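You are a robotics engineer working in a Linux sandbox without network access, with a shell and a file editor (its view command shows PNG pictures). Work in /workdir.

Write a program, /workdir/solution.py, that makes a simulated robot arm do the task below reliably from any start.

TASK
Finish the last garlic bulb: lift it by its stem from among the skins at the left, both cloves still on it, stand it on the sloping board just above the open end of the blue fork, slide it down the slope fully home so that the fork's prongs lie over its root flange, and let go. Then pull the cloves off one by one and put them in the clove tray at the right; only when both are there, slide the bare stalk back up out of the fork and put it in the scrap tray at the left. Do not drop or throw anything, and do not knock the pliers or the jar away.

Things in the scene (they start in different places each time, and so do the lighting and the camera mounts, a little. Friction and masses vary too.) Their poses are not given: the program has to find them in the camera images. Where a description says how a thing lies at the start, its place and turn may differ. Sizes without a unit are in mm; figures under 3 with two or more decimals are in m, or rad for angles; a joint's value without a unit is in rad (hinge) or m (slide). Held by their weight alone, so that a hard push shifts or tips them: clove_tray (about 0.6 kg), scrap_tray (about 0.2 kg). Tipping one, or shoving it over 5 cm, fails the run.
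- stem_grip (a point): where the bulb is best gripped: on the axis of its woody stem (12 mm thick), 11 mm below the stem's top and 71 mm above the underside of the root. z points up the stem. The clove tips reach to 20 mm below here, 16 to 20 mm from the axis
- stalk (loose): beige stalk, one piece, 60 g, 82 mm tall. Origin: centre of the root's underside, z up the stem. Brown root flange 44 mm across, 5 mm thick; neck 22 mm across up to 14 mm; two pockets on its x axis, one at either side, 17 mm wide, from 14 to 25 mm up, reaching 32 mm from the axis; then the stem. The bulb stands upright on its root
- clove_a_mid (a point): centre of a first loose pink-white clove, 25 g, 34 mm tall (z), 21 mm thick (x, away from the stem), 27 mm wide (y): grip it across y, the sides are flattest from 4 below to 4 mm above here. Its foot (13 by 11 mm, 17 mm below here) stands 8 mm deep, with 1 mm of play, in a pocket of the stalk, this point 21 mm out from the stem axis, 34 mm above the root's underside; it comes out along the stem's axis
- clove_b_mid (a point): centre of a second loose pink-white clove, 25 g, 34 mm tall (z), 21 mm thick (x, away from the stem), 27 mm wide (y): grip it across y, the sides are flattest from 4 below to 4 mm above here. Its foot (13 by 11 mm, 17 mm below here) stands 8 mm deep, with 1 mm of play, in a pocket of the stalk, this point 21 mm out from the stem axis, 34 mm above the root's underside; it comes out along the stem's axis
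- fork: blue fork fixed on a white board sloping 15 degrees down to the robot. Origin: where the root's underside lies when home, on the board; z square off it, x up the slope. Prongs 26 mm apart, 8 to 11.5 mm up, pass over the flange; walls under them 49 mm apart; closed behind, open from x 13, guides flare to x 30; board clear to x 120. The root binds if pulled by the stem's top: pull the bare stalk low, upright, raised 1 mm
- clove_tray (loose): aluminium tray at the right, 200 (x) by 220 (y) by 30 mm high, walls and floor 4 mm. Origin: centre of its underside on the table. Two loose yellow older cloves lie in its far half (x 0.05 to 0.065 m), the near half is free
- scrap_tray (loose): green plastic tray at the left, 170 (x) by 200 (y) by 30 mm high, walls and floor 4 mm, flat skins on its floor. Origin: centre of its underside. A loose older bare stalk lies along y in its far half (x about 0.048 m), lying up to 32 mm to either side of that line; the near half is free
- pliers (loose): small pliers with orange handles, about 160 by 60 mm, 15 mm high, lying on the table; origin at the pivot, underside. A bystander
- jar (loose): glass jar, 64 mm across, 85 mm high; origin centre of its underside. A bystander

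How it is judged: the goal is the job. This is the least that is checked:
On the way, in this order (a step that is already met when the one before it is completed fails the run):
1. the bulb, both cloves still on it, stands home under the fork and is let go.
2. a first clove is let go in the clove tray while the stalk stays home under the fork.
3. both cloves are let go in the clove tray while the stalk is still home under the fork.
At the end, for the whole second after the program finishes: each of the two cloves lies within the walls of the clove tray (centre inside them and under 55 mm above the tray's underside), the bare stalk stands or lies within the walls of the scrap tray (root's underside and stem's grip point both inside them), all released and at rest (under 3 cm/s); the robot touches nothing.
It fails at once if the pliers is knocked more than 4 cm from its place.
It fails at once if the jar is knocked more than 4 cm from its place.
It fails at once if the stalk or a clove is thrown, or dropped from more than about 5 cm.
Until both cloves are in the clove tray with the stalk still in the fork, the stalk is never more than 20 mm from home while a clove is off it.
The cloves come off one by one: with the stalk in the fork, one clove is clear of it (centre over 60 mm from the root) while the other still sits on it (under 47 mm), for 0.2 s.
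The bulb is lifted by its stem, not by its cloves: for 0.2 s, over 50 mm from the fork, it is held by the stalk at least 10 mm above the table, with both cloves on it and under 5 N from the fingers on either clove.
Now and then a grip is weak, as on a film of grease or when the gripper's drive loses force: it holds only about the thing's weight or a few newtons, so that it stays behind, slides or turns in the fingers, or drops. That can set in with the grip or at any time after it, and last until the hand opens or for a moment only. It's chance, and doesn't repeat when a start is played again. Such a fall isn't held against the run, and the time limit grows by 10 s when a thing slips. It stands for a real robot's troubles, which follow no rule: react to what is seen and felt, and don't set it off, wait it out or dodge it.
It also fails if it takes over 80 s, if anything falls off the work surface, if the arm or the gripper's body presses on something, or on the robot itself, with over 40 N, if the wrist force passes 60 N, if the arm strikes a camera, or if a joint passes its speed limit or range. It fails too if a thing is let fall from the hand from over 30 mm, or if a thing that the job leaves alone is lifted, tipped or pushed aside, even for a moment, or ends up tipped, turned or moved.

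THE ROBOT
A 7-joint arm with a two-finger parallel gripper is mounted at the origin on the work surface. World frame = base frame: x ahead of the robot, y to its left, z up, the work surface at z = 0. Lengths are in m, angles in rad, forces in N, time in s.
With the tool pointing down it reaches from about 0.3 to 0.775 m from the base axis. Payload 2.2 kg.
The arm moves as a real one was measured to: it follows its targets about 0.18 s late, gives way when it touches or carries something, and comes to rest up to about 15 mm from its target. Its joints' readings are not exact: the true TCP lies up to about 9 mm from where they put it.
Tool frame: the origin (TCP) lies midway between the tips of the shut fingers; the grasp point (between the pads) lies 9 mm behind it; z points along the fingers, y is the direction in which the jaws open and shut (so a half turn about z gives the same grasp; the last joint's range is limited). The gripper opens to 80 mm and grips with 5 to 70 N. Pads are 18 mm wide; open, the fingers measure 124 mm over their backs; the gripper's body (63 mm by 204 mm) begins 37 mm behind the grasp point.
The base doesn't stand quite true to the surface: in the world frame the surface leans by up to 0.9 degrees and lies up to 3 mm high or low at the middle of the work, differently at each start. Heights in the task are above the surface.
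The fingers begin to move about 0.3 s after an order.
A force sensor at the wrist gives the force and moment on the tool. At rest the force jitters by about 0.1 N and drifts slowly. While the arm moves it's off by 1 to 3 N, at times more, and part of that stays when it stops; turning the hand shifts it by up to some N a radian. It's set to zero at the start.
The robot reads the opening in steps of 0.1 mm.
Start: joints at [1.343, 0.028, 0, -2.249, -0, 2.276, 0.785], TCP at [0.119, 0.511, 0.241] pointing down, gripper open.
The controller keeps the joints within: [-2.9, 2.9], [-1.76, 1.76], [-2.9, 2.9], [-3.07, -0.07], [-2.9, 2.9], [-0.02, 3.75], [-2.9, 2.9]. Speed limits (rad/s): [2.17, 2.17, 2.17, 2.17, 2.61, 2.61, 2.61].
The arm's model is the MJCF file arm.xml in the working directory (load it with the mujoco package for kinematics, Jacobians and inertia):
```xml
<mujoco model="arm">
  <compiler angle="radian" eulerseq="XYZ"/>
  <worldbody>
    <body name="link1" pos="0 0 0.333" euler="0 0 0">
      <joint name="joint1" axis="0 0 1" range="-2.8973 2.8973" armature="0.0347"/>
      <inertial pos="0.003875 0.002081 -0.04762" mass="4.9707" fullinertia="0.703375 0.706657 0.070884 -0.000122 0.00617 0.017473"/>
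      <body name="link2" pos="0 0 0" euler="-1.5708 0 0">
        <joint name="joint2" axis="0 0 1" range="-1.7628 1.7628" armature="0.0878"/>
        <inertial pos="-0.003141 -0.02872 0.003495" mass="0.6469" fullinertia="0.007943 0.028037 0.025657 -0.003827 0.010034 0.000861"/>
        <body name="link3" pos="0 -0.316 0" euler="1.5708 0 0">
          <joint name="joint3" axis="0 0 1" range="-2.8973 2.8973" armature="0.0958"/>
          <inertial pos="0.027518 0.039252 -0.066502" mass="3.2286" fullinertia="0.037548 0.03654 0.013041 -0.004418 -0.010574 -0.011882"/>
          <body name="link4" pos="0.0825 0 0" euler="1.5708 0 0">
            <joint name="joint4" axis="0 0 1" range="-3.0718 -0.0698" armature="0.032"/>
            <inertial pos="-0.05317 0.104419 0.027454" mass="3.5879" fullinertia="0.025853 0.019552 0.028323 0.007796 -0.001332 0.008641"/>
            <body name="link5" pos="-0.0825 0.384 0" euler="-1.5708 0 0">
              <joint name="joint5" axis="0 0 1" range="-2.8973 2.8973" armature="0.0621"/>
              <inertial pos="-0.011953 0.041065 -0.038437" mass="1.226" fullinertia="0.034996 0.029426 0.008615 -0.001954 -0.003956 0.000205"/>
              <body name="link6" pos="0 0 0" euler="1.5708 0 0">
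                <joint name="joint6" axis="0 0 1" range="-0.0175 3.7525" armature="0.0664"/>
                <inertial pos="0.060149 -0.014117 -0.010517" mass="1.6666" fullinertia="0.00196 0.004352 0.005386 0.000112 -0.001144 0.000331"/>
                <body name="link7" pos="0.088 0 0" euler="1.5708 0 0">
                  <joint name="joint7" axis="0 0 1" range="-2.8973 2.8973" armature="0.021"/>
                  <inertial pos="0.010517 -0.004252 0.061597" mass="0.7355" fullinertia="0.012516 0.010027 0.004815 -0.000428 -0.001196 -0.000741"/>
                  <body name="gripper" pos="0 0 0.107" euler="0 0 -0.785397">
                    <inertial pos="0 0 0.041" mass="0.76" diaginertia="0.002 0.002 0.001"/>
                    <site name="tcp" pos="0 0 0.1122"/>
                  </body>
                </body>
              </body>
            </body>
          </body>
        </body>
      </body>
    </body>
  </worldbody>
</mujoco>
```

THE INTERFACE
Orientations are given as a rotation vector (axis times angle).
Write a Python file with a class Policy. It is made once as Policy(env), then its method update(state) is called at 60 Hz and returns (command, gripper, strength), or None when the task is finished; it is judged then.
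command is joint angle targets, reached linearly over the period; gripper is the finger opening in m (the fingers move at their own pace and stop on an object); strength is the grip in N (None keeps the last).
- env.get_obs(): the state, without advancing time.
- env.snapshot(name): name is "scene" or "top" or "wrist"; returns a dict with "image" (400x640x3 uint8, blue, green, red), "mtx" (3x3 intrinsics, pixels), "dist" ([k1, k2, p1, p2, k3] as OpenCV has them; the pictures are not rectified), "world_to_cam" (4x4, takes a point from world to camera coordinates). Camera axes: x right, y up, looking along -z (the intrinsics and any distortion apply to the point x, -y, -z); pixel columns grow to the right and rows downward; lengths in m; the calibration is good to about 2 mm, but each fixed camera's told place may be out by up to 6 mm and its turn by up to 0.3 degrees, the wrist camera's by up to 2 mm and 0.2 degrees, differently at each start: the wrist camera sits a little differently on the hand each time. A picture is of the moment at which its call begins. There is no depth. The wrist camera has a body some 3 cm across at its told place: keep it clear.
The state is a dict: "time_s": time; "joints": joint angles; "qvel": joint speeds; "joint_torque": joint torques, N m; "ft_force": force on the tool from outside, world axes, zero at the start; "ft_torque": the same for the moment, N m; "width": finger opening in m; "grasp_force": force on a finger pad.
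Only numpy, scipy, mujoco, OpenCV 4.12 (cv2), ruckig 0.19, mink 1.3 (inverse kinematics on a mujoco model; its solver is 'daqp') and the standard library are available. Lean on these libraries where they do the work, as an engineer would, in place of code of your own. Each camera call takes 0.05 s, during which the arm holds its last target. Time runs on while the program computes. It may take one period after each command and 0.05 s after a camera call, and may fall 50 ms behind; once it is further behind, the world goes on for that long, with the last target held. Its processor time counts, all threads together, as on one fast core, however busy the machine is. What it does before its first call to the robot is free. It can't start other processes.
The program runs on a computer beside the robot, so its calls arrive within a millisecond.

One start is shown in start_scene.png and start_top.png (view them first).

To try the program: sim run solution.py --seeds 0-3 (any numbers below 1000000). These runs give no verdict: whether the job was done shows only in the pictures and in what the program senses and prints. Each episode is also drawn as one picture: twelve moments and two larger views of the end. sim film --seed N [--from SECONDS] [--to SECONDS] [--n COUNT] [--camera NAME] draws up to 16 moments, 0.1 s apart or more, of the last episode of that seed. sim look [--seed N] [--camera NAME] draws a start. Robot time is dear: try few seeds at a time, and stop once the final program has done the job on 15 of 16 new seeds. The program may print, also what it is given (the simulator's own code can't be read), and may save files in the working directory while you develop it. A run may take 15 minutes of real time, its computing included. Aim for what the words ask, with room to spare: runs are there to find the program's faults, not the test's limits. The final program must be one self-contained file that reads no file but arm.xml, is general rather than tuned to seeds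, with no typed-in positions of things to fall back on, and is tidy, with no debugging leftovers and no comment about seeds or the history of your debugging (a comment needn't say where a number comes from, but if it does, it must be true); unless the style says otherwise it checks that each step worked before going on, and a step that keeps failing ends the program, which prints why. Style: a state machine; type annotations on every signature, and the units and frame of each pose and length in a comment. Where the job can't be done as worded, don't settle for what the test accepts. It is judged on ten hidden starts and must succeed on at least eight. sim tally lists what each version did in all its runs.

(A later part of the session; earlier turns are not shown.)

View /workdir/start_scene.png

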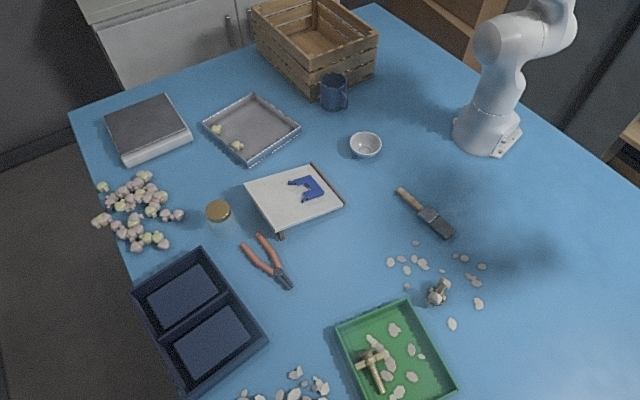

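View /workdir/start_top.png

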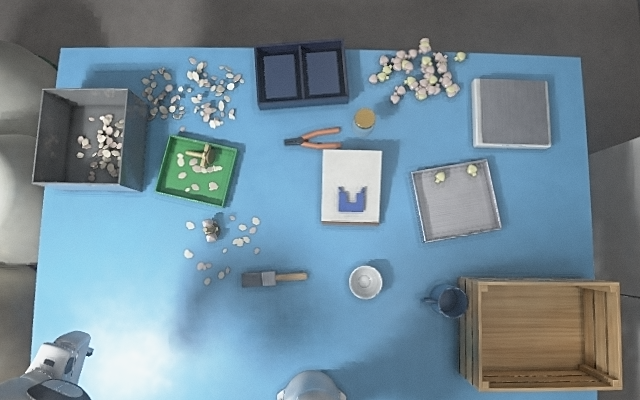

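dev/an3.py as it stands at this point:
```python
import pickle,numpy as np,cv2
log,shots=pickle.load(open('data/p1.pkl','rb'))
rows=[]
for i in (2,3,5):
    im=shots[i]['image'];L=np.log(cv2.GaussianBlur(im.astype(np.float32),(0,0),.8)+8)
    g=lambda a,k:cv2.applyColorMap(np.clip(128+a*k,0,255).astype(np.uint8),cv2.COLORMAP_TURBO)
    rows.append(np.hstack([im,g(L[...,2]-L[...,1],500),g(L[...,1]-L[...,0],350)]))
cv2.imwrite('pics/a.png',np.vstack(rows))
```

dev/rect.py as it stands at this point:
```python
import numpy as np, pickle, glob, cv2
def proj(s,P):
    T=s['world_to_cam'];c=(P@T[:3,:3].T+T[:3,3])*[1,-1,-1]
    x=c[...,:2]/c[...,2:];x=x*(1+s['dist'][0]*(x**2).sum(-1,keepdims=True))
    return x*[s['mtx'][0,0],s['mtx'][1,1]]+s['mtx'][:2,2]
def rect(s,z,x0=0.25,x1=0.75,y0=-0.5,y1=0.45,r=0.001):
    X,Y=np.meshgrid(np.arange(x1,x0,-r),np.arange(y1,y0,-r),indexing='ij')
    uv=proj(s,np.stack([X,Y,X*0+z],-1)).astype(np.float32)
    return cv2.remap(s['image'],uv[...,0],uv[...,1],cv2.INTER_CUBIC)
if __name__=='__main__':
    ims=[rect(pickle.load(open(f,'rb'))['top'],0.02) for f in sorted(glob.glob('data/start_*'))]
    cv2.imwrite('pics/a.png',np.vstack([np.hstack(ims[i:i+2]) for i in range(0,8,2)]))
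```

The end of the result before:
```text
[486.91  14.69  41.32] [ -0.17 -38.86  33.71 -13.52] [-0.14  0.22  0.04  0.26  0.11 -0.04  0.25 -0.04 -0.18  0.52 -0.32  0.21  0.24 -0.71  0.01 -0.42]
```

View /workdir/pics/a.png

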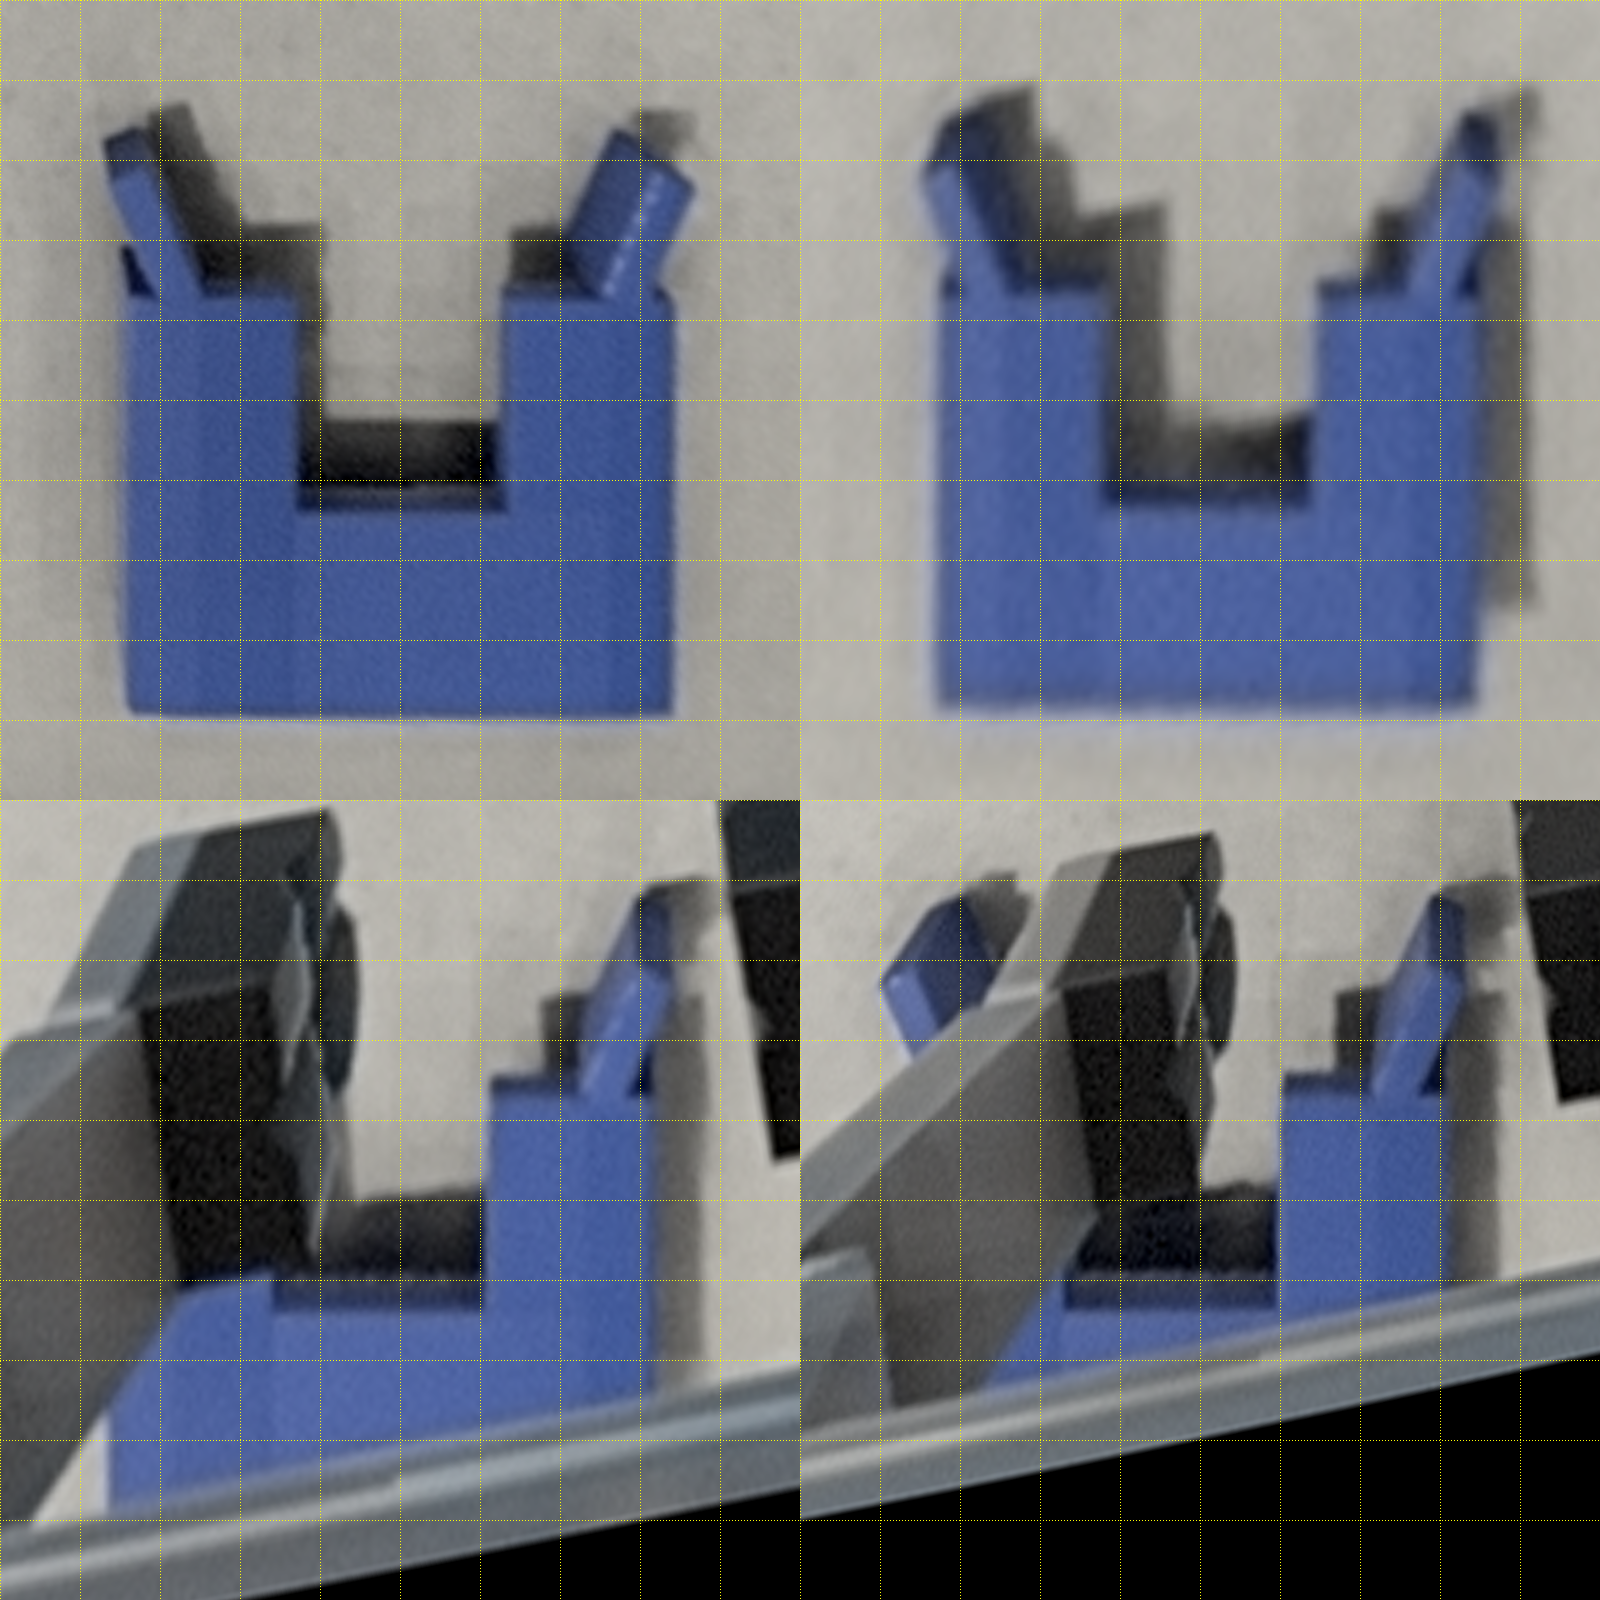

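```bash
cd /workdir; cat > dev/p1_head.py <<'E'
"""Finish a garlic bulb: seat it in the fork, pull both cloves off, discard the stalk.

Conventions: lengths are in m, angles in rad, forces in N and times in s, unless a comment
says mm or px. A Pose is a 4x4 matrix from a thing's frame to the world (= robot base) frame,
unless a comment names another frame. The hand's frame is the tool frame moved to the grasp
point: z along the fingers, y the way the jaws move, x towards the wrist camera.
"""
from __future__ import annotations

from collections import Counter, deque
from collections.abc import Callable, Generator, Sequence
from dataclasses import dataclass
from enum import Enum, auto
from itertools import product
from typing import Any

import cv2
import mink
import mujoco
import numpy as np
import ruckig
from scipy.ndimage import map_coordinates
from scipy.optimize import least_squares
from scipy.spatial.transform import Rotation

cv2.setNumThreads(1)

Array = np.ndarray
Pose = np.ndarray
MM = 1e-3  # m
DT = 1 / 60  # s, control period


# ---------------------------------------------------------------- geometry

def shift(x: float = 0.0, y: float = 0.0, z: float = 0.0) -> Pose:
    """Translation, m."""
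    pose = np.eye(4)
    pose[:3, 3] = x, y, z
    return pose


def turn(x: float = 0.0, y: float = 0.0, z: float = 0.0) -> Pose:
    """Rotation by a rotation vector, rad."""
    pose = np.eye(4)
    pose[:3, :3] = cv2.Rodrigues(np.array([x, y, z], float))[0]
    return pose


def apply(pose: Pose, points: Array) -> Array:
    """Points (m) of the pose's own frame, in the frame that the pose is given in."""
    return points @ pose[:3, :3].T + pose[:3, 3]


def relative(frame: Pose, pose: Pose) -> Pose:
    """The pose in the given frame."""
    return np.linalg.solve(frame, pose)


def heading(pose: Pose) -> float:
    """Angle of the pose's x axis about z of the frame that it is given in, rad."""
    return float(np.arctan2(pose[1, 0], pose[0, 0]))


def lean(pose: Pose) -> float:
    """Angle between the pose's z axis and z of the frame that it is given in, rad."""
    return float(np.arccos(np.clip(pose[2, 2], -1, 1)))


# ---------------------------------------------------------------- shapes

class Paint(Enum):
    """Colours as (log red/green, log green/blue), which shade hardly changes."""
    TABLE = (-0.30, -0.19)
    BOARD = (0.00, 0.02)
    METAL = (-0.01, -0.01)
    GREEN = (-0.50, 0.38)
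    FORK = (-0.22, -0.55)
    STALK = (0.08, 0.20)
    CLOVE = (0.09, 0.03)
    YELLOW = (0.00, 0.25)


@dataclass
class Part:
    """A convex piece of a thing."""
    paint: Paint | None  # None: it only hides what is behind it
    corners: Array  # m, in the thing's frame


Shape = list[Part]


def prism(paint: Paint | None, outline: Sequence[tuple[float, float]], z0: float, z1: float) -> Part:
    """An outline in x and y, drawn out from z0 to z1; all mm."""
    return Part(paint, MM * np.array([(x, y, z) for x, y in outline for z in (z0, z1)], float))


def box(paint: Paint | None, x: tuple[float, float], y: tuple[float, float],
        z: tuple[float, float]) -> Part:
    """A box from its spans, mm."""
    return prism(paint, list(product(x, y)), *z)


def rod(paint: Paint, radius: float, z0: float, z1: float) -> Part:
    """A cylinder about z; all mm."""
    angles = np.linspace(0, 2 * np.pi, 20, endpoint=False)
    return prism(paint, [(radius * np.cos(a), radius * np.sin(a)) for a in angles], z0, z1)


def placed(pose: Pose, shape: Shape) -> Shape:
    """The shape moved by the pose."""
    return [Part(part.paint, apply(pose, part.corners)) for part in shape]


def clove_shape() -> Shape:
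    """A clove about its centre: rounded-square sections that taper to a tip, and the foot."""
    angles = np.linspace(0, 2 * np.pi, 20, endpoint=False) + np.pi / 20
    circle = np.c_[np.cos(angles), np.sin(angles)]
    section = np.sign(circle) * np.abs(circle) ** 0.55 * (10.5, 13.5)  # mm
    levels = [(-8, 0.8, 0), (-4, 1.0, 0), (3, 0.97, 0), (9, 0.6, -1), (17, 0.12, -3)]  # z mm, scale, x mm
    body = np.vstack([np.c_[section * scale + (x, 0), np.full(20, z)] for z, scale, x in levels])
    return [Part(Paint.CLOVE, MM * body), box(Paint.CLOVE, (-6, 6), (-5, 5), (-17, -8))]


def finger_shape(width: float) -> Shape:
    """What the fingers, `width` m apart, and the palm hide from the wrist camera; hand frame."""
    gap = width / 2 / MM  # mm
    parts = [box(None, (-33, 33), (-105, 105), (-60, -35))]
    for side in (-1, 1):
        parts.append(box(None, (-11, 11), (side * (gap - 2), side * (gap + 15)), (-11, 11)))
        slant = [(x, side * (gap + y), z) for x in (-12, 12) for y, z in ((3, -9), (16, -7), (3, -40), (30, -40))]
        parts.append(Part(None, MM * np.array(slant)))
    return parts


SLOPE = np.radians(15)  # rad, of the board
STALK_HEIGHT = 82 * MM  # m, from the root's underside
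STEM_WIDTH = 12 * MM  # m
CLOVE_WIDTH = 27 * MM  # m, across its y
TRAY_FLOOR = 4 * MM  # m, above the tray's underside
TRAY_WALL = 4 * MM  # m, thickness
TRAY_HEIGHT = 30 * MM  # m
CLOVE_TRAY_SIZE = (0.200, 0.220)  # m, along the tray's x and y
SCRAP_TRAY_SIZE = (0.170, 0.200)  # m, along the tray's x and y

# Each clove's pose in the stalk's frame, by the side of the stalk's x axis that it sits on.
CLOVE_SEATS = {1: shift(21 * MM, 0, 34 * MM), -1: turn(z=np.pi) @ shift(21 * MM, 0, 34 * MM)}
CLOVE = clove_shape()
STALK = [rod(Paint.STALK, 22, 0, 5), rod(Paint.STALK, 11, 5, 26),
         box(Paint.STALK, (-32, 32), (-8.5, 8.5), (14, 25)), box(Paint.STALK, (-5, 5), (-17, 17), (15, 21)),
         rod(Paint.STALK, 6, 26, 54), rod(Paint.STALK, 6, 54, 82)]
FORK = [box(Paint.FORK, (-39, -13.5), (-34, 34), (8, 11.5)), box(Paint.FORK, (-39, -24), (-34, 34), (0, 8))]
for _side in (-1, 1):
    FORK += [box(Paint.FORK, (-39, 13), (13 * _side, 34 * _side), (8, 11.5)),
             box(Paint.FORK, (-39, 13), (24.5 * _side, 34 * _side), (0, 8)),
             prism(Paint.FORK, [(13, 24.5 * _side), (30, 32 * _side), (28, 36.5 * _side), (11, 29 * _side)], 0, 11.5)]


def bulb_shape(sides: Sequence[int]) -> Shape:
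    """The stalk with cloves on the given sides, in the stalk's frame."""
    return STALK + [part for side in sides for part in placed(CLOVE_SEATS[side], CLOVE)]


def tray_shape(paint: Paint, size: tuple[float, float]) -> Shape:
    """A tray of the given size (m) as a solid block, in the tray's frame."""
    x, y = size[0] / 2 / MM, size[1] / 2 / MM  # mm
    return [box(paint, (-x, x), (-y, y), (0, TRAY_HEIGHT / MM))]


E
cat > dev/p2_vision.py <<'E'
# ---------------------------------------------------------------- vision

def likeness(chroma: Array, paint: Paint) -> Array:
    """A measure that is high for the paint and low for what the paint is usually seen against."""
    red, yellow = chroma[..., 0], chroma[..., 1]
    if paint is Paint.FORK:
        return np.clip(-yellow - 0.02, 0, 0.5)
    if paint is Paint.GREEN:
        return np.clip(yellow - red - 0.2, 0, 0.5)
    if paint is Paint.STALK:
        return np.minimum(red + np.minimum(yellow, 4 * (red + 0.15)), 0.3) / 2
    return np.minimum(red, 0.1 if paint is Paint.CLOVE else 0.0)


class View:
    """An undistorted picture with its camera."""

    def __init__(self, snapshot: dict[str, Any], hidden: Shape | None = None) -> None:
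        matrix = np.asarray(snapshot["mtx"], float)
        image = cv2.undistort(snapshot["image"], matrix, np.asarray(snapshot["dist"], float))
        level = cv2.log(cv2.GaussianBlur(image.astype(np.float32), (0, 0), 0.7) + 8)
        self.chroma = np.dstack([level[..., 2] - level[..., 1], level[..., 1] - level[..., 0]])
        world_to_cam = np.asarray(snapshot["world_to_cam"], float)
        self.projection = matrix @ np.diag([1.0, -1.0, -1.0]) @ world_to_cam[:3]  # world m to px
        self.eye = np.linalg.inv(world_to_cam)[:3, 3]  # m, world
        self.hidden = hidden or []  # world frame

    def project(self, points: Array) -> Array:
        """World points (m) to px."""
        rays = apply(self.projection, points)
        return rays[..., :2] / np.maximum(rays[..., 2:], 0.01)

    def on_plane(self, pixel: Array, plane: Pose) -> Array:
        """The world point (m) of the plane's z = 0 that is seen at the pixel."""
        x, y, w = np.linalg.solve((self.projection @ plane)[:, [0, 1, 3]], [*pixel, 1.0])
        return apply(plane, np.array([x / w, y / w, 0.0]))

    def draw(self, shape: Shape) -> Array:
        """Per pixel the index of the nearest part of a world-frame shape, or -1."""
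        labels = np.full(self.chroma.shape[:2], -1, np.int16)
        far_first = np.argsort([-np.linalg.norm(part.corners.mean(0) - self.eye) for part in shape])
        for index in far_first:
            corners = np.round(16 * self.project(shape[index].corners)).astype(np.int32)
            cv2.fillConvexPoly(labels, cv2.convexHull(corners), int(index), shift=4)
        return labels


def search(view: View, shape: Shape, guesses: Sequence[Pose], ground: Paint, reach: float,
           margin: float = 8 * MM) -> tuple[Pose, float]:
    """Template match: the best of the guesses, slid up to about `reach` m in its own x and y,
    and its correlation. `margin` m of the ground around the shape is part of the template."""
    paints = sorted({part.paint for part in shape}, key=lambda paint: paint.name)

    def features(chroma: Array) -> Array:
        return np.dstack([likeness(chroma, paint) for paint in paints]).astype(np.float32)

    picture = features(view.chroma)
    palette = features(np.array([[part.paint.value for part in shape] + [ground.value]]))[0]
    best = guesses[0], -1.0
    for guess in guesses:
        labels = view.draw(placed(guess, shape))
        origin, beside = view.project(apply(guess, np.array([[0, 0, 0], [MM, MM, 0]])))
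        scale = np.linalg.norm(beside - origin) / (MM * np.sqrt(2))  # px per m
        mask = cv2.dilate((labels >= 0).astype(np.uint8), np.ones((3, 3)), iterations=int(margin * scale + 1))
        x, y, w, h = cv2.boundingRect(mask)
        if w == 0:
            continue
        pad = int(reach * scale) + 1
        x0, y0 = max(x - pad, 0), max(y - pad, 0)
        template = cv2.GaussianBlur(palette[labels[y:y + h, x:x + w]], (0, 0), 1.0)
        scores = cv2.matchTemplate(picture[y0:y + h + pad, x0:x + w + pad], template,
                                   cv2.TM_CCOEFF_NORMED, mask=mask[y:y + h, x:x + w])
        scores[~(np.abs(scores) <= 1)] = -1  # featureless ground has no correlation
        _, score, _, (column, row) = cv2.minMaxLoc(scores)
        if score > best[1]:
            found = guess.copy()
            found[:3, 3] = view.on_plane(origin + (x0 + column - x, y0 + row - y), guess)
            best = found, score
    return best


def outline_edges(view: View, shape: Shape, pose: Pose, ground: Paint, span: int,
                  others: Shape) -> tuple[Array, Array, Array, Array]:
    """Sample the shape's visible outline and look `span` px to either side for the colour edge.

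    Returns the samples (m, shape's frame), their outward normals in the picture, the edges (px)
    and which samples have a clear edge. `others` (world frame) hides outline that it overlaps."""
    world = placed(pose, shape)
    covered = view.draw(world) >= 0
    usable = view.draw(view.hidden + others) < 0
    usable[:span + 2] = usable[-span - 2:] = usable[:, :span + 2] = usable[:, -span - 2:] = False
    steps = np.arange(-span - 1, span + 1.1, 0.5)  # px
    results = []
    for part, moved in zip(shape, world):
        pixels = view.project(moved.corners)
        hull = cv2.convexHull(pixels.astype(np.float32), returnPoints=False)[:, 0]
        hull = np.r_[hull, hull[0]]
        sides = np.diff(pixels[hull], axis=0)
        along = np.r_[0, np.cumsum(np.linalg.norm(sides, axis=1))]
        at = np.arange(1.0, along[-1], 3.0)
        points = np.stack([np.interp(at, along, column) for column in part.corners[hull].T], axis=1)
        normals = sides[np.searchsorted(along, at) - 1][:, ::-1] * (1, -1)
        normals /= np.linalg.norm(normals, axis=1, keepdims=True)
        centres = view.project(apply(pose, points))
        column, row = np.clip(np.round(centres + 2.5 * normals), 0, np.array(covered.shape[::-1]) - 1).astype(int).T
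        keep = ~covered[row, column] & usable[row, column]
        points, normals, centres = points[keep], normals[keep], centres[keep]
        line = centres[:, None] + steps[:, None] * normals[:, None]
        chroma = np.stack([map_coordinates(view.chroma[..., k], [line[..., 1], line[..., 0]], order=1)
                           for k in (0, 1)], axis=-1)
        inside, outside = likeness(np.array([part.paint.value, ground.value]), part.paint)
        profile = np.maximum(likeness(chroma, part.paint), outside - 0.02)
        drop = (profile[:, :-4] - profile[:, 4:]) / (inside - outside)
        peak = np.argmax(drop * np.exp(-0.5 * (steps[2:-2] / span) ** 2), axis=1)
        weight = np.maximum(drop, 1e-6) ** 2 * (np.abs(steps[2:-2] - steps[2:-2][peak, None]) <= 1.5)
        offset = weight @ steps[2:-2] / weight.sum(1)
        results.append((points, normals, centres + offset[:, None] * normals, drop[np.arange(len(peak)), peak] > 0.15))
    points, normals, edges, clear = (np.concatenate(column) for column in zip(*results))
    return points, normals, edges, clear


def refine(views: Sequence[View], shape: Shape, guess: Pose, ground: Paint, doubt: Sequence[float],
           others: Shape | None = None, spans: Sequence[int] = (8, 5, 3)) -> tuple[Pose, float]:
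    """Fit the shape's outline to the pictures; returns the pose and the share of outline that fits.

    `doubt` says how far the guess may be out along (m) and about (rad) its own x, y and z."""
    spread = np.asarray(doubt, float)

    def pose_at(change: Array) -> Pose:
        step = change * spread
        return guess @ shift(*step[:3]) @ turn(*step[3:])

    def misfit(change: Array) -> Array:
        pose = pose_at(change)
        return np.concatenate([((view.project(apply(pose, points)) - edges) * normals).sum(1)[clear]
                               for view, (points, normals, edges, clear) in zip(views, samples)])

    def cost(change: Array) -> Array:
        return np.r_[np.arcsinh(misfit(change)), 2 * change]

    change = np.zeros(6)
    for span in spans:
        samples = [outline_edges(view, shape, pose_at(change), ground, span, others or []) for view in views]
        change = least_squares(cost, change, method="lm", max_nfev=40, xtol=1e-3).x
    total = sum(len(clear) for *_, clear in samples)
    return pose_at(change), float(np.sum(np.abs(misfit(change)) < 2.0) / max(total, 20))


E
cat > dev/vis.py <<'E'
import numpy as np,cv2
def overlay(S,snap,view,items,crop=None,k=3,size=200):
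    im=cv2.undistort(snap['image'],snap['mtx'],np.asarray(snap['dist']))
    c=view.project(np.vstack([S.apply(items[0][1],p.corners) for p in items[0][0]])).mean(0) if crop is None else np.array(crop)
    M=np.array([[k,0,size*k/2-k*c[0]],[0,k,size*k/2-k*c[1]]],float)
    out=cv2.warpAffine(im,M,(int(size*k),int(size*k)),flags=cv2.INTER_CUBIC)
    for (shape,pose),col in zip(items+[(view.hidden,np.eye(4))],[(0,0,255),(0,255,0),(255,0,255),(0,255,255)]):
        m=np.zeros(out.shape[:2],np.uint8)
        for p in shape:
            px=view.project(S.apply(pose,p.corners))*k+M[:,2];cv2.fillConvexPoly(m,cv2.convexHull(np.round(px).astype(np.int32)),1)
        cv2.drawContours(out,cv2.findContours(m,cv2.RETR_LIST,cv2.CHAIN_APPROX_NONE)[0],-1,col,1)
    return out
def grid(ims,n,path):
    ims=ims+[ims[0]*0]*(-len(ims)%n);cv2.imwrite(path,np.vstack([np.hstack(ims[i:i+n]) for i in range(0,len(ims),n)]))
E
cat > dev/t1.py <<'E'
import sys,types,pickle,time,numpy as np,mujoco
S=types.ModuleType('S');sys.modules['S']=S;exec(open('dev/p1_head.py').read()+open('dev/p2_vision.py').read(),S.__dict__)
from S import *
from vis import *
np.set_printoptions(precision=1,suppress=True)
log,shots=pickle.load(open('data/p1.pkl','rb'))
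m=mujoco.MjModel.from_xml_path('arm.xml');d=mujoco.MjData(m)
def V(s):
    d.qpos[:]=s['obs']['joints'];mujoco.mj_kinematics(m,d);T=np.eye(4);T[:3,:3]=d.site_xmat[0].reshape(3,3);T[:3,3]=d.site_xpos[0]
    return View(s,placed(T@shift(z=-.009),finger_shape(s['obs']['width'])))
ims=[];B=bulb_shape([1,-1])
for k in (1,2,3):
    t=time.time();v=V(shots[k]);p,sc=search(v,B,[shift(.43,.21,0)@turn(z=a) for a in np.arange(0,3.14,.26)],Paint.TABLE,.03);t1=time.time()
    p2,f=refine([v],B,p,Paint.TABLE,[.005,.005,.006,.01,.01,.2]);print(p[:3,3]*1e3,sc,p2[:3,3]*1e3,np.degrees(heading(p2)),f,t1-t,time.time()-t1)
    ims.append(overlay(S,shots[k],v,[(B,p2)],size=200))
for k in (5,6,8):
    t=time.time();v=V(shots[k]);p,sc=search(v,FORK,[shift(.48,.02,.035)@turn(z=a)@turn(y=-SLOPE) for a in (-.15,)],Paint.BOARD,.02);t1=time.time()
    p2,f=refine([v],FORK,p,Paint.BOARD,[.005,.005,.008,.01,.01,.1]);print(p[:3,3]*1e3,sc,p2[:3,3]*1e3,np.degrees(heading(p2)),f,t1-t,time.time()-t1)
    ims.append(overlay(S,shots[k],v,[(FORK,p2)],size=200))
grid(ims,3,'pics/a.png')
E
python dev/t1.py
```

View /workdir/pics/a.png

```text
[427.6 202.1   0. ] 0.8877757787704468 [427.2 207.8  12. ] 139.9439896131902 0.7653061224489796 0.0976567268371582 0.014203071594238281
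[425.3 201.9   0. ] 0.8056520819664001 [426.5 208.8  11. ] 136.7727741888365 0.8108108108108109 0.13796329498291016 0.013564586639404297
[427.1 208.2   0. ] 0.8835420608520508 [427.5 209.5  13. ] 136.07648515095303 0.8943089430894309 0.1348285675048828 0.014492988586425781
[483.9  14.4  36.2] 0.9593278169631958 [486.5  13.7  40.5] -10.521297683563763 0.9385474860335196 0.00698089599609375 0.011536359786987305
[485.3  16.6  36.5] 0.6615066528320312 [485.3  16.6  36.5] -8.594366926962348 0.0 0.00807046890258789 0.006945610046386719
[483.7  12.6  36.3] 0.9556792974472046 [485.   14.1  39.5] -10.20289354144699 0.9680851063829787 0.008592367172241211 0.012490987777709961
```

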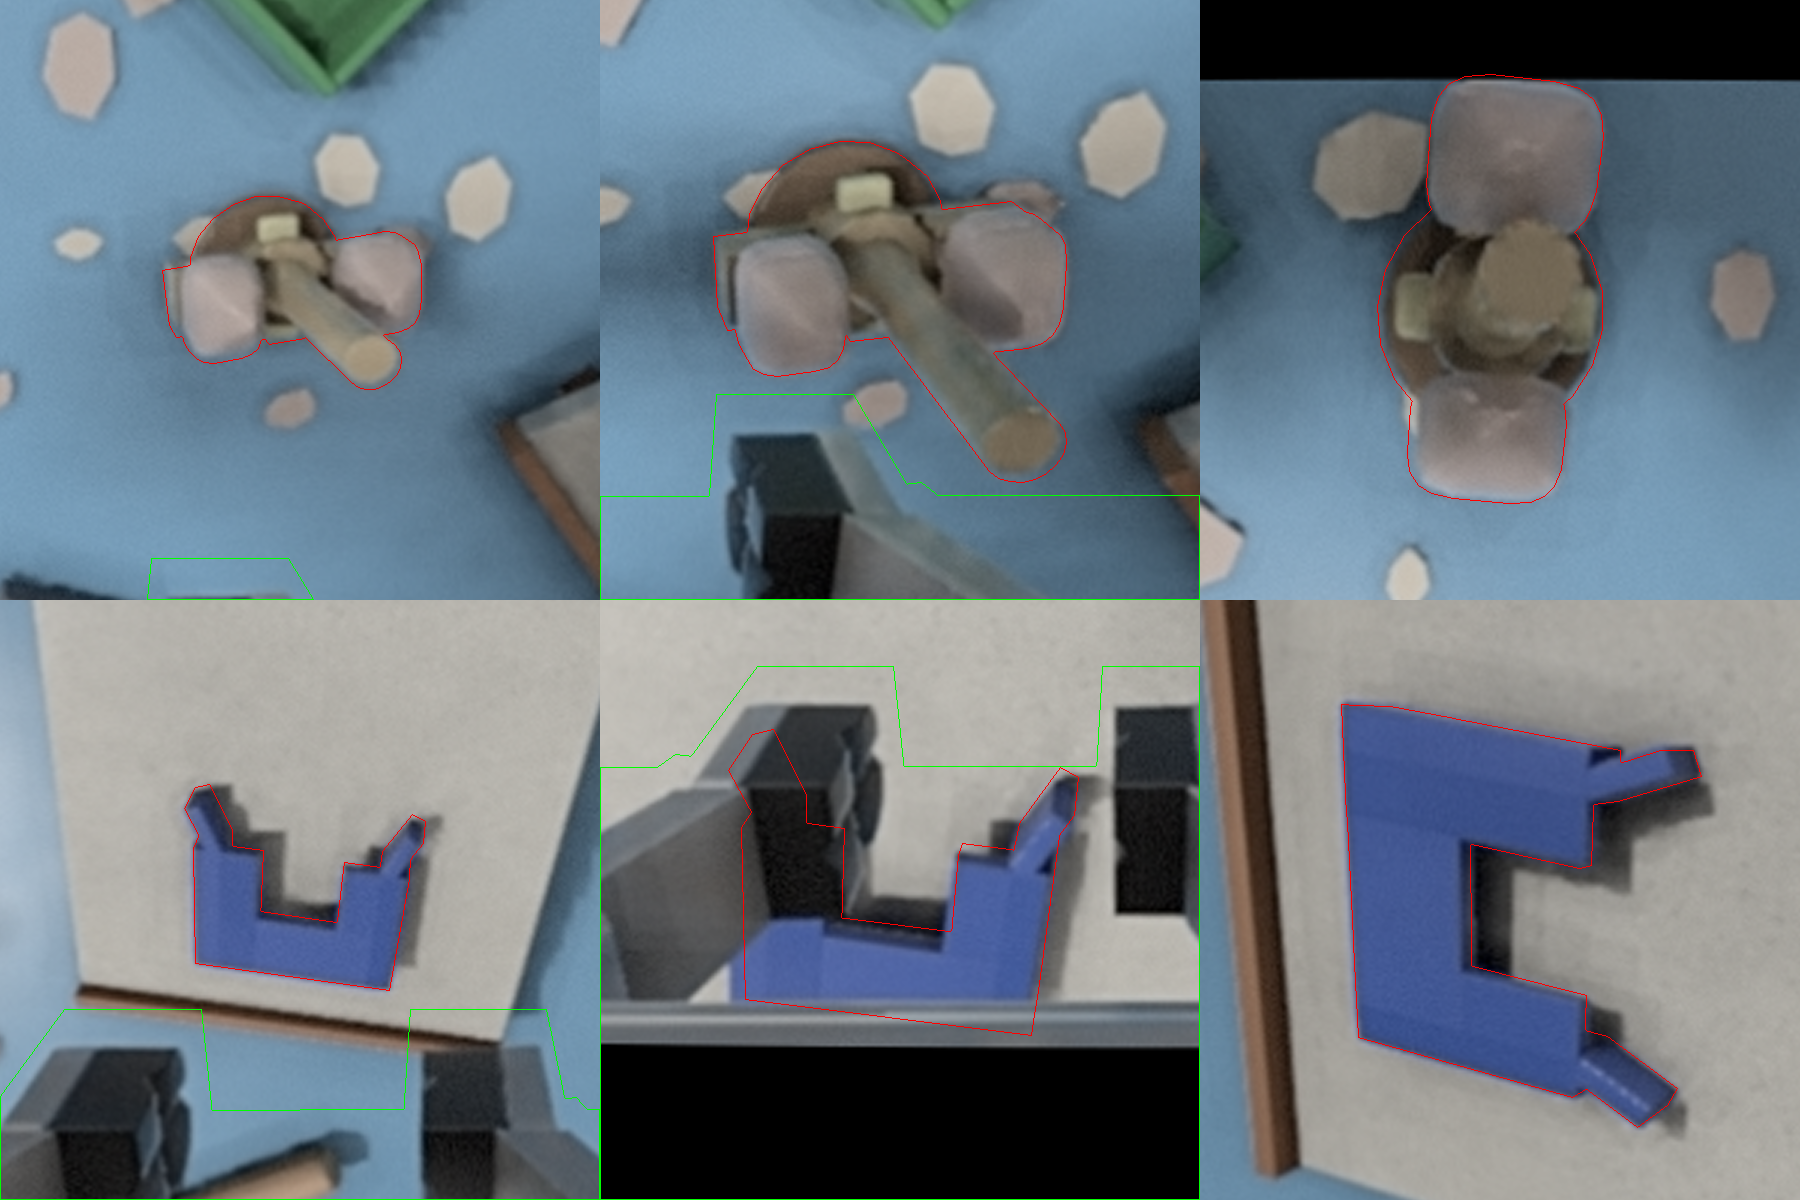

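```bash
cd /workdir; python - <<'E'
import re
p='dev/p1_head.py';s=open(p).read()
s=s.replace("(-33, 33), (-105, 105), (-60, -35)","(-33, 16), (-105, 105), (-60, -37)").replace("(-11, 11), (side * (gap - 2), side * (gap + 15)), (-11, 11)","(-9, 9), (side * (gap - 2), side * (gap + 14)), (-10, 9)").replace("for x in (-12, 12) for y, z in ((3, -9), (16, -7), (3, -40), (30, -40))","for x in (-10, 10) for y, z in ((3, -9), (15, -7), (3, -40), (28, -40))")
open(p,'w').write(s)
p='dev/p2_vision.py';s=open(p).read()
s=s.replace("step = change * spread","step = change[:6] * spread").replace("change = np.zeros(6)","change = np.zeros(7)  # the pose's change in units of the doubt, and the colour's bleed in px")
s=s.replace("""        return np.concatenate([((view""","""        return change[6] + np.concatenate([((view""").replace("""                               for view, (points""","""                                           for view, (points""")
s+='''YAWS = np.arange(0, np.pi, np.pi / 12)  # rad, the turns of a thing that looks the same after a half turn
REACH = 0.775  # m, from the base axis


def find_flat_on(view: View, shape: Shape, base: Pose, yaws: Sequence[float], ground: Paint,
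                 reach: float, margin: float = 8 * MM) -> tuple[Pose, float]:
    """Search for a thing standing on the base's xy plane within `reach` m, turned by one of the yaws."""
    return search(view, shape, [base @ turn(z=yaw) for yaw in yaws], ground, reach, margin)


def find_fork(top: View, scene: View, middle: Pose) -> tuple[Pose, float]:
    """The fork's pose from both fixed cameras; `middle` is the middle of the reach, on the table."""
    def guesses(where: Array, yaws: Array) -> list[Pose]:
        return [shift(*where) @ turn(z=yaw) @ turn(y=-SLOPE) for yaw in yaws]

    above, _ = search(top, FORK, guesses(middle[:3, 3], np.linspace(-0.5, 0.5, 5)), Paint.BOARD, 0.25, 15 * MM)
    yaws = heading(above) + np.linspace(-0.15, 0.15, 5)
    above, _ = search(top, FORK, guesses(above[:3, 3], yaws), Paint.BOARD, 0.02, 15 * MM)
    aside, _ = search(scene, FORK, [above], Paint.BOARD, 0.08, 15 * MM)
    point = cv2.triangulatePoints(top.projection, scene.projection,
                                  top.project(above[:3, 3]), scene.project(aside[:3, 3]))[:, 0]
    above[:3, 3] = point[:3] / point[3]
    fork, fit = refine([top], FORK, above, Paint.BOARD, (5 * MM, 5 * MM, 1e-4, 1e-4, 1e-4, 0.1), spans=(3, 2))
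    return shift(*fork[:3, 3]) @ turn(z=heading(fork)) @ turn(y=-SLOPE), fit


def find_tray(top: View, paint: Paint, size: tuple[float, float], side: int) -> tuple[Pose, float]:
    """The pose of the tray of that paint and size (m) on the left (side 1) or right (-1), from above."""
    shape = tray_shape(paint, size)
    mask = (np.linalg.norm(top.chroma - paint.value, axis=2) < np.linalg.norm(paint.value) / 2 + 0.1).astype(np.uint8)
    mask = cv2.morphologyEx(mask, cv2.MORPH_OPEN, np.ones((5, 5)))
    best = np.eye(4), 0.0
    for contour in cv2.findContours(mask, cv2.RETR_EXTERNAL, cv2.CHAIN_APPROX_SIMPLE)[0]:
        corners = np.array([top.on_plane(pixel, np.eye(4)) for pixel in cv2.boxPoints(cv2.minAreaRect(contour))])
        centre = corners.mean(0)
    return best


'''
open(p,'w').write(s)
E
python dev/t1.py; cat > dev/an6.py <<'E'
import sys,types,pickle,time,numpy as np,glob
S=types.ModuleType('S');sys.modules['S']=S;exec(open('dev/p1_head.py').read()+open('dev/p2_vision.py').read(),S.__dict__)
from S import *
from vis import *
np.set_printoptions(precision=1,suppress=True)
ims=[];B=bulb_shape([1,-1])
for f in sorted(glob.glob('data/start_*')):
    d=pickle.load(open(f,'rb'));t=time.time();top,scene=View(d['top']),View(d['scene'])
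    F,ff=find_fork(top,scene,shift(.54));t1=time.time()
    out=[]
    for paint,size,side in((Paint.METAL,CLOVE_TRAY_SIZE,-1),(Paint.GREEN,SCRAP_TRAY_SIZE,1)):
        sh=tray_shape(paint,size)
        p,sc=find_flat_on(top,sh,shift(.54,F[1,3]+side*.33),np.linspace(-.4,.4,5),Paint.TABLE,.17,.015)
        p,fit=refine([top],sh,p,Paint.TABLE,[.01,.01,1e-4,1e-4,1e-4,.2]);out.append((sh,p));print('  ',p[:3,3]*1e3,round(sc,2),round(fit,2))
    t2=time.time()
    p,sc=find_flat_on(top,B,shift(.45,.27),YAWS[::2],Paint.TABLE,.2);p,sc2=find_flat_on(top,B,p,YAWS,Paint.TABLE,.015)
    print(F[:3,3]*1e3,ff,p[:3,3]*1e3,sc,sc2,t1-t,t2-t1,time.time()-t2)
    ims.append(overlay(S,d['top'],top,out+[(FORK,F),(B,p)],crop=(320,200),k=1.3,size=360))
grid(ims,4,'pics/a.png')
E
python dev/an6.py
```

View /workdir/pics/a.png

```text
[427.6 202.1   0. ] 0.8877757787704468 [427.  205.1   5.7] 136.86373716397878 0.7604166666666666 0.10197281837463379 0.01671314239501953
[425.3 201.9   0. ] 0.8056520819664001 [426.2 206.6   7.4] 135.7776045413641 0.8111888111888111 0.1416165828704834 0.015805482864379883
[427.1 208.2   0. ] 0.8835420608520508 [427.7 209.3   9.5] 135.85995883094157 0.8760330578512396 0.1398773193359375 0.014915943145751953
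[483.9  14.4  36.2] 0.9593278169631958 [486.4  13.8  40.3] -10.544522813226981 0.9441340782122905 0.007581233978271484 0.013991594314575195
[485.3  16.6  36.5] 0.6615066528320312 [483.9  17.8  38.9] -9.729073352216705 0.989010989010989 0.007898330688476562 0.01726531982421875
[483.7  12.6  36.3] 0.9556792974472046 [485.5  14.3  40.4] -10.361863526333762 0.9615384615384616 0.009084224700927734 0.015688180923461914
   [ 577.7 -249.1   -0. ] 0.9 1.0
   [581.5 218.4   0. ] 0.78 0.99
[543.9 -19.5  31.7] 0.9876543209876543 [382.2 286.1   0. ] 0.9171887636184692 0.9129030704498291 0.058246612548828125 0.06870818138122559 0.07228612899780273
   [ 538.7 -308.    -0. ] 0.97 1.0
   [561.1 332.2  -0. ] 0.74 0.98
[487.2  16.5  53.5] 0.9647058823529412 [429.9 207.3   0. ] 0.8533313274383545 0.8523723483085632 0.05459141731262207 0.0716555118560791 0.07347297668457031
   [ 579.2 -383.4   -0. ] 0.93 1.0
   [535.1 270.9  -0. ] 0.74 0.98
[532.7 -21.5  33.9] 1.0 [412.  145.5   0. ] 0.9451507925987244 0.9462360143661499 0.05433797836303711 0.06925368309020996 0.07094097137451172
   [ 517.4 -312.3   -0. ] 0.97 1.0
   [618.1 349.5   0. ] 0.79 0.98
[508.9  82.3  39.6] 0.9512195121951219 [361.5 341.2   0. ] 0.8675145506858826 0.8559792041778564 0.05435776710510254 0.07104015350341797 0.07236623764038086
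   [ 621.3 -307.9   -0. ] 0.91 1.0
   [571.3 300.6  -0. ] 0.77 0.99
[521.9   1.9  27.8] 0.9876543209876543 [416.2 242.2   0. ] 0.8290095925331116 0.8355910778045654 0.052846670150756836 0.06798505783081055 0.07074546813964844
   [ 542.4 -321.6   -0. ] 0.96 1.0
   [498.3 327.4  -0. ] 0.75 1.0
[447.2 -46.6  42.5] 0.9629629629629629 [518. 162.   0.] 0.8929913640022278 0.911546528339386 0.05202484130859375 0.06650447845458984 0.06990313529968262
   [ 567.7 -302.6   -0. ] 0.97 1.0
   [616.2 353.2  -0. ] 0.71 1.0
[554.2  14.5  30.3] 0.9259259259259259 [388.6 207.7   0. ] 0.8357673287391663 0.8495545983314514 0.052611589431762695 0.06968498229980469 0.07245182991027832
   [ 624.9 -241.7   -0. ] 0.95 1.0
   [538.7 345.9  -0. ] 0.69 1.0
[550.1  33.9  37.6] 1.0 [481.1 180.    0. ] 0.8350957632064819 0.8452856540679932 0.054956912994384766 0.06910061836242676 0.0712742805480957
```

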